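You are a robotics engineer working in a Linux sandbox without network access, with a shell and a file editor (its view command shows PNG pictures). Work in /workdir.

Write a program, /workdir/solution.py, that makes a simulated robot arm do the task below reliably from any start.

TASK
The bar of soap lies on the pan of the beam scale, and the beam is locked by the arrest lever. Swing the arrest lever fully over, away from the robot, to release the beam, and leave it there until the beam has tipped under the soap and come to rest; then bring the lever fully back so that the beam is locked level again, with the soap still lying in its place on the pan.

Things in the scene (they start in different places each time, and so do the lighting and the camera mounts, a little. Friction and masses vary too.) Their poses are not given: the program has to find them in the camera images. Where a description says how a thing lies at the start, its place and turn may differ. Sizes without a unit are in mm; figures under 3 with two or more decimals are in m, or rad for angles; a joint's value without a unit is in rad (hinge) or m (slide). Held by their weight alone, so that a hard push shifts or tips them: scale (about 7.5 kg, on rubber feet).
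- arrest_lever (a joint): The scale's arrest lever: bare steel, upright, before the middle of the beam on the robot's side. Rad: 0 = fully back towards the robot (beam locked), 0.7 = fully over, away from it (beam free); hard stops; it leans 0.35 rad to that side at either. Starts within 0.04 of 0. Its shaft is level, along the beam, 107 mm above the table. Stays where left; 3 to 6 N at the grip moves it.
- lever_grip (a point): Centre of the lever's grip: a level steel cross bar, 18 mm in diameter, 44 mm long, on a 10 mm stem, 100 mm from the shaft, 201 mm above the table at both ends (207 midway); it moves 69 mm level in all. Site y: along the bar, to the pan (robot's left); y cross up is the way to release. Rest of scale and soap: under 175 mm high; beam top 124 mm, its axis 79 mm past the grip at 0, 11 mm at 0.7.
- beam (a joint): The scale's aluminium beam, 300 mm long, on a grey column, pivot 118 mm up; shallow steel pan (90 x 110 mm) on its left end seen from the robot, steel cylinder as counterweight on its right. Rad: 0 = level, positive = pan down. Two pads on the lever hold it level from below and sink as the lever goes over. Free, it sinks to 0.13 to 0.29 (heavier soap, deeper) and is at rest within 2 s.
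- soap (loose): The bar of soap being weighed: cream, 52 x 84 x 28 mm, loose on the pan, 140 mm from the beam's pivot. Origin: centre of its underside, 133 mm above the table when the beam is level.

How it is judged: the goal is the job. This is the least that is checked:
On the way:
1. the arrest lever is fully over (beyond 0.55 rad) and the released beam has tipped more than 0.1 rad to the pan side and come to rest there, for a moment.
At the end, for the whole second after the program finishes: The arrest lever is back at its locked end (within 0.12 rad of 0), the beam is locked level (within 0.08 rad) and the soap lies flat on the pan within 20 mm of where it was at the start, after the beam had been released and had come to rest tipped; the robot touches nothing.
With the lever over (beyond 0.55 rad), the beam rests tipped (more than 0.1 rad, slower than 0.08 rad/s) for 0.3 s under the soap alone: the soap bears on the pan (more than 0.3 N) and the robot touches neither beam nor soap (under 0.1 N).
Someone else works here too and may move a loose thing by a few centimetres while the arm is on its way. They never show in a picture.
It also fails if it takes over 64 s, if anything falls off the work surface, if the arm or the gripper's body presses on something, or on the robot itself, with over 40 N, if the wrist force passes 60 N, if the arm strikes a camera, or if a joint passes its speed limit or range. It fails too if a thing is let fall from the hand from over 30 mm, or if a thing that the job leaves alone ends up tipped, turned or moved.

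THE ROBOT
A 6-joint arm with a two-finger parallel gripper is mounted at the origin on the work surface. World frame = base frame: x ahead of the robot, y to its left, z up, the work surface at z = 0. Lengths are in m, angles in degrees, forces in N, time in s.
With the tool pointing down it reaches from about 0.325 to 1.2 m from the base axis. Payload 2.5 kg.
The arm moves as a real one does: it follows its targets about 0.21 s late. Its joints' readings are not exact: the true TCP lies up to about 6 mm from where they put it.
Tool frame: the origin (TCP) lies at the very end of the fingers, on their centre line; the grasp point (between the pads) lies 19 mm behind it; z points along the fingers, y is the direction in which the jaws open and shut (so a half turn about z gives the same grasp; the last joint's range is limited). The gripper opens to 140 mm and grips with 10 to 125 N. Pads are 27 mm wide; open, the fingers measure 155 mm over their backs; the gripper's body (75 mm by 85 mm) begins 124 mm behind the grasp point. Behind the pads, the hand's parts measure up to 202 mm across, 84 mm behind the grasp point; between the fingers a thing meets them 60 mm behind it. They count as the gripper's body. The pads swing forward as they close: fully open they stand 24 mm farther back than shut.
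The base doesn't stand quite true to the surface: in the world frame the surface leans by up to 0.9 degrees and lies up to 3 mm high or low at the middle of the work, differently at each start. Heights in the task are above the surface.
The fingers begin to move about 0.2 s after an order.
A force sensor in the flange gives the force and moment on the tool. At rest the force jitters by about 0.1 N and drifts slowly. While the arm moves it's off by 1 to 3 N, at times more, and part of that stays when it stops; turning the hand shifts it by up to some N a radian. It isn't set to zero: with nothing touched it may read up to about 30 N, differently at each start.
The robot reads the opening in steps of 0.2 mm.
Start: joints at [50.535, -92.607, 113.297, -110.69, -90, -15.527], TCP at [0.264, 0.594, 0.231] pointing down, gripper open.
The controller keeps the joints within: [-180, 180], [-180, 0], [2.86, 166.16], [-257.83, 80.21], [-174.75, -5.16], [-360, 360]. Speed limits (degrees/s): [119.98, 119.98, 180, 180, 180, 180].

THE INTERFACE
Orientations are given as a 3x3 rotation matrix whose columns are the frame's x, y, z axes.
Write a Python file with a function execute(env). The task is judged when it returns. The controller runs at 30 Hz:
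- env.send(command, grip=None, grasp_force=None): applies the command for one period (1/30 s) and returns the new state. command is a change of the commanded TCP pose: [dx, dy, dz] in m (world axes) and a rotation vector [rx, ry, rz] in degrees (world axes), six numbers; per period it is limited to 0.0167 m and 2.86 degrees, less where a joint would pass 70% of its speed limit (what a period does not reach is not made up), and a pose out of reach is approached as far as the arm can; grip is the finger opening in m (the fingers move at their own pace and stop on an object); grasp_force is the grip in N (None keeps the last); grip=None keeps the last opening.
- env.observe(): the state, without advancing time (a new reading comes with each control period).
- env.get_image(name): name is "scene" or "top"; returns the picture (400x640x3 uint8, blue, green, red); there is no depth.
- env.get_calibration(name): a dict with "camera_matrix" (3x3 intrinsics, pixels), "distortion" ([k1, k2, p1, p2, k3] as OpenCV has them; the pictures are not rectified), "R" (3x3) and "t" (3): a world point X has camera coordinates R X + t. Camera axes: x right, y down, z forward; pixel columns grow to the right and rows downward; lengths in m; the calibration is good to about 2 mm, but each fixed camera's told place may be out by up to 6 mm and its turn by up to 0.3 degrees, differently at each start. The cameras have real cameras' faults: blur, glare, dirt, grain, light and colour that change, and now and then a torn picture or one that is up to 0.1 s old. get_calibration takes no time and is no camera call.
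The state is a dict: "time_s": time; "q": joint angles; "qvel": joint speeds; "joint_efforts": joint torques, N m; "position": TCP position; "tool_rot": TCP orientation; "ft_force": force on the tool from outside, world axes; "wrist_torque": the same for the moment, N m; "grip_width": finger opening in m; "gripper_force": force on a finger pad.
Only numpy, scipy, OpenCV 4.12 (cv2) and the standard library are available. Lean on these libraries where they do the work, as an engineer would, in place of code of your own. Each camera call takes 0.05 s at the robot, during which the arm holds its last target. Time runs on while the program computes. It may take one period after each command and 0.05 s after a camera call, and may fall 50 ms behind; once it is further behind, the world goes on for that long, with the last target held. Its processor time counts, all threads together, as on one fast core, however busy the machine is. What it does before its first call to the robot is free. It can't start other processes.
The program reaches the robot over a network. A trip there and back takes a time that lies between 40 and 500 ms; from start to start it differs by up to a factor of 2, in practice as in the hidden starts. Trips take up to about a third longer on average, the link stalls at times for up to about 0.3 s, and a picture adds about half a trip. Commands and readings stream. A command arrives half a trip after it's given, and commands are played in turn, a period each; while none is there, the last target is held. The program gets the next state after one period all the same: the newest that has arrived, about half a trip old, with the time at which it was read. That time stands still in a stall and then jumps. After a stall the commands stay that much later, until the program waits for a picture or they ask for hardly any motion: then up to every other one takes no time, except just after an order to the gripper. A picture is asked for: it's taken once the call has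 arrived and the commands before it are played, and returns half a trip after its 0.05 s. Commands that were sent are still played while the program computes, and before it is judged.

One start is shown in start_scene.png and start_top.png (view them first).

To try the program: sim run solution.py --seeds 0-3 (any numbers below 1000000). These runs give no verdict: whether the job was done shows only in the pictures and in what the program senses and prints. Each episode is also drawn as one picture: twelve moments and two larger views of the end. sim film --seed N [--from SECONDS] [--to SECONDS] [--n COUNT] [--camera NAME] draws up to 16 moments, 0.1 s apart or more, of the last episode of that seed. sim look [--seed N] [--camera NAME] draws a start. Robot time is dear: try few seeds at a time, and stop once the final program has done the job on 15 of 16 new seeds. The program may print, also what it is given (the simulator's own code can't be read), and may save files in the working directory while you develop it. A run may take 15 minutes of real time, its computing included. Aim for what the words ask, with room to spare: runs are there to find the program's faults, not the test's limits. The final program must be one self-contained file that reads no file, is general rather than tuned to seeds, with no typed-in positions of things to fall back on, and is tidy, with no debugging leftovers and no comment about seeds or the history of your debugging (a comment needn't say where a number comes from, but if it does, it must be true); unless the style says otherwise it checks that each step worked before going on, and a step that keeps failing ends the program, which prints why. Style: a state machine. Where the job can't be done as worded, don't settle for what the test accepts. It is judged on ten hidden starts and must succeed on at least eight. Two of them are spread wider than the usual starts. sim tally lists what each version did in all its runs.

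View /workdir/start_scene.png

View /workdir/start_top.png

```bash
cd /workdir; ls -la; sim --help; sim run --help; sim look --help; sim film --help; nproc
```

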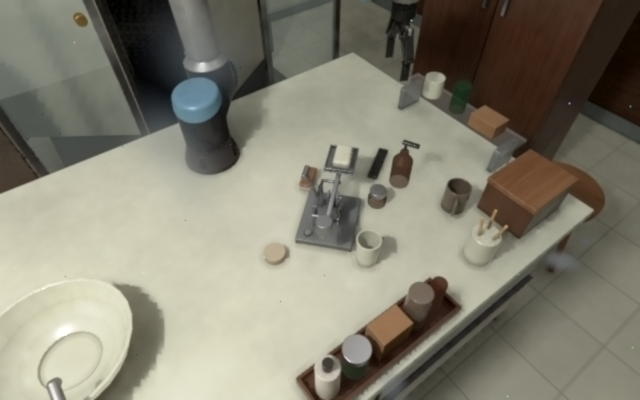

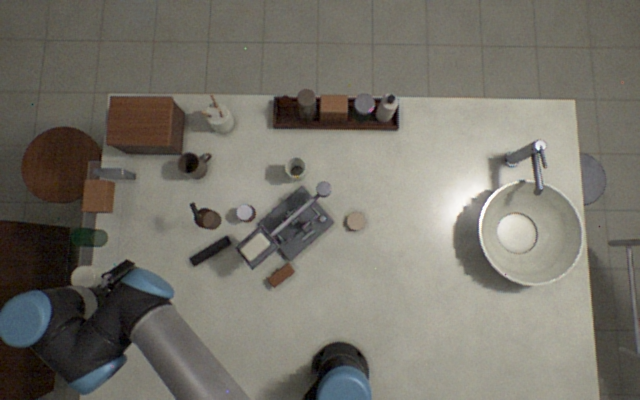

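```text
total 612
drwxr-xr-x  3 agent agent   4096 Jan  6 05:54 .
drwxr-xr-x 23 root  root    4096 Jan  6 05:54 ..
drwxr-xr-x  2 agent agent   4096 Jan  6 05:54 pics
-rw-r--r--  1 agent agent 283897 Jan  1  1970 start_scene.png
-rw-r--r--  1 agent agent 327327 Jan  1  1970 start_top.png
usage: sim [-h] {run,look,film,tally} ...

positional arguments:
  {run,look,film,tally}

options:
  -h, --help            show this help message and exit
usage: sim run [-h] [--seeds SEEDS] [--film] program

positional arguments:
  program

options:
  -h, --help     show this help message and exit
  --seeds SEEDS
  --film
usage: sim look [-h] [--seed SEED] [--camera CAMERA]

options:
  -h, --help       show this help message and exit
  --seed SEED
  --camera CAMERA
usage: sim film [-h] [--seed SEED] [--from START] [--to STOP] [--n N]
                [--camera CAMERA]

options:
  -h, --help       show this help message and exit
  --seed SEED
  --from START
  --to STOP
  --n N
  --camera CAMERA
4
```

```bash
cd /workdir; for s in 0 1; do sim look --seed $s; done; sim look --seed 2 --camera top; ls -la pics; python3 -c "
import cv2,numpy as np
a=cv2.imread('start_scene.png')[130:270,260:400];b=cv2.imread('start_top.png')[160:300,215:355]
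cv2.imwrite('z.png',cv2.resize(np.hstack([a,b]),None,fx=6,fy=6,interpolation=cv2.INTER_CUBIC))"
```

View /workdir/z.png

```text
picture: /workdir/pics/look_1.png
picture: /workdir/pics/look_2.png
picture: /workdir/pics/look_3.png
total 960
drwxr-xr-x 2 agent agent   4096 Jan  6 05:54 .
drwxr-xr-x 3 agent agent   4096 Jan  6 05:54 ..
-rw-r--r-- 1 agent agent 327949 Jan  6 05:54 look_1.png
-rw-r--r-- 1 agent agent 279761 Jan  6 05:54 look_2.png
-rw-r--r-- 1 agent agent 358498 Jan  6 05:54 look_3.png
```

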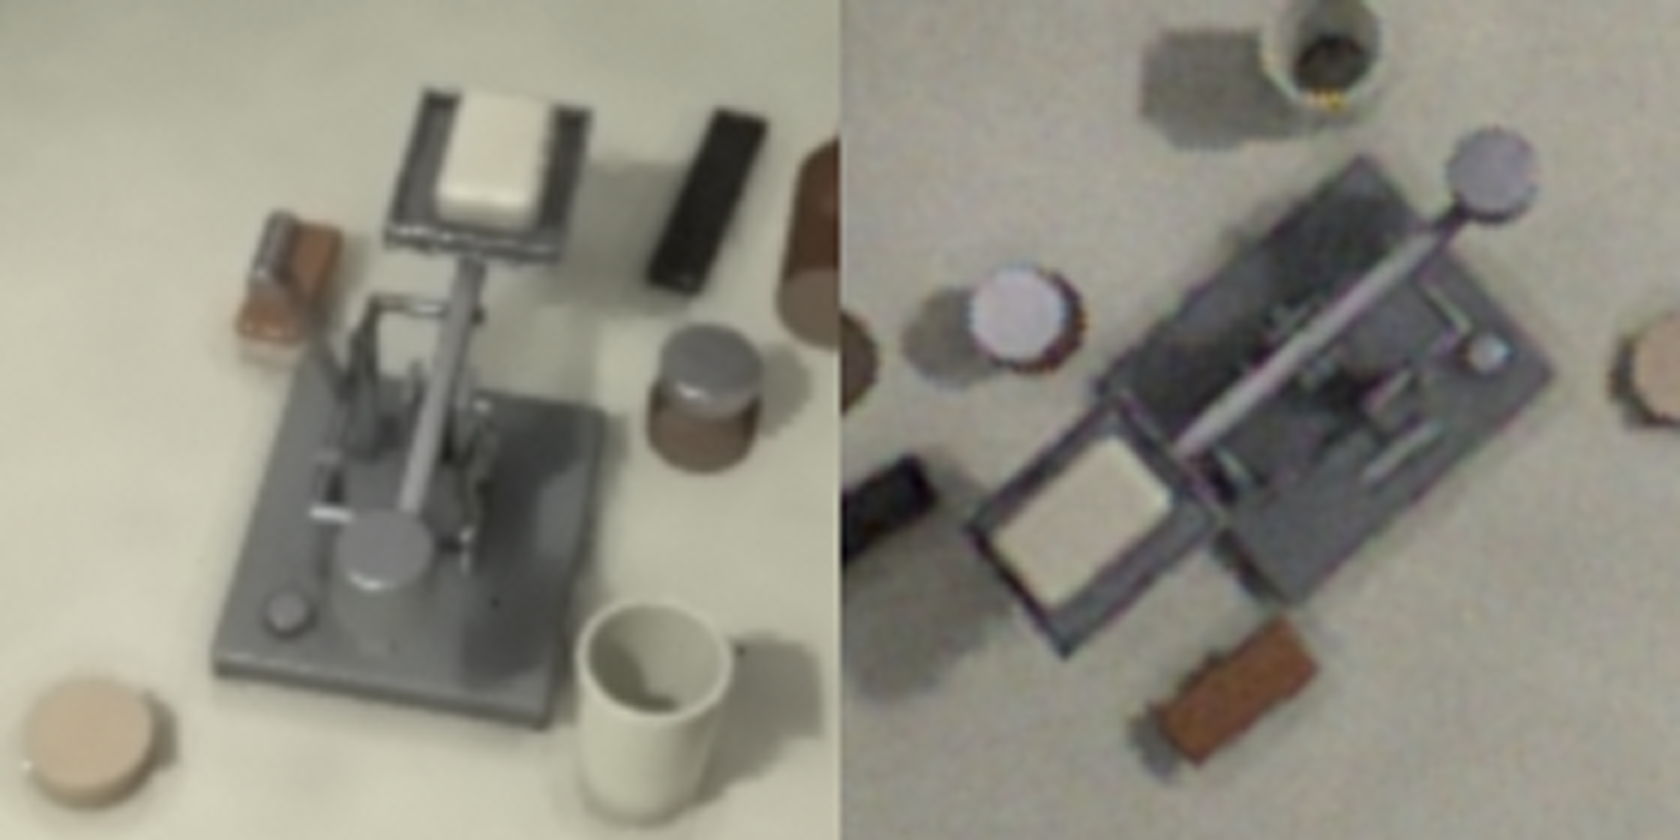

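View /workdir/pics/look_1.png

View /workdir/pics/look_2.png

View /workdir/pics/look_3.png

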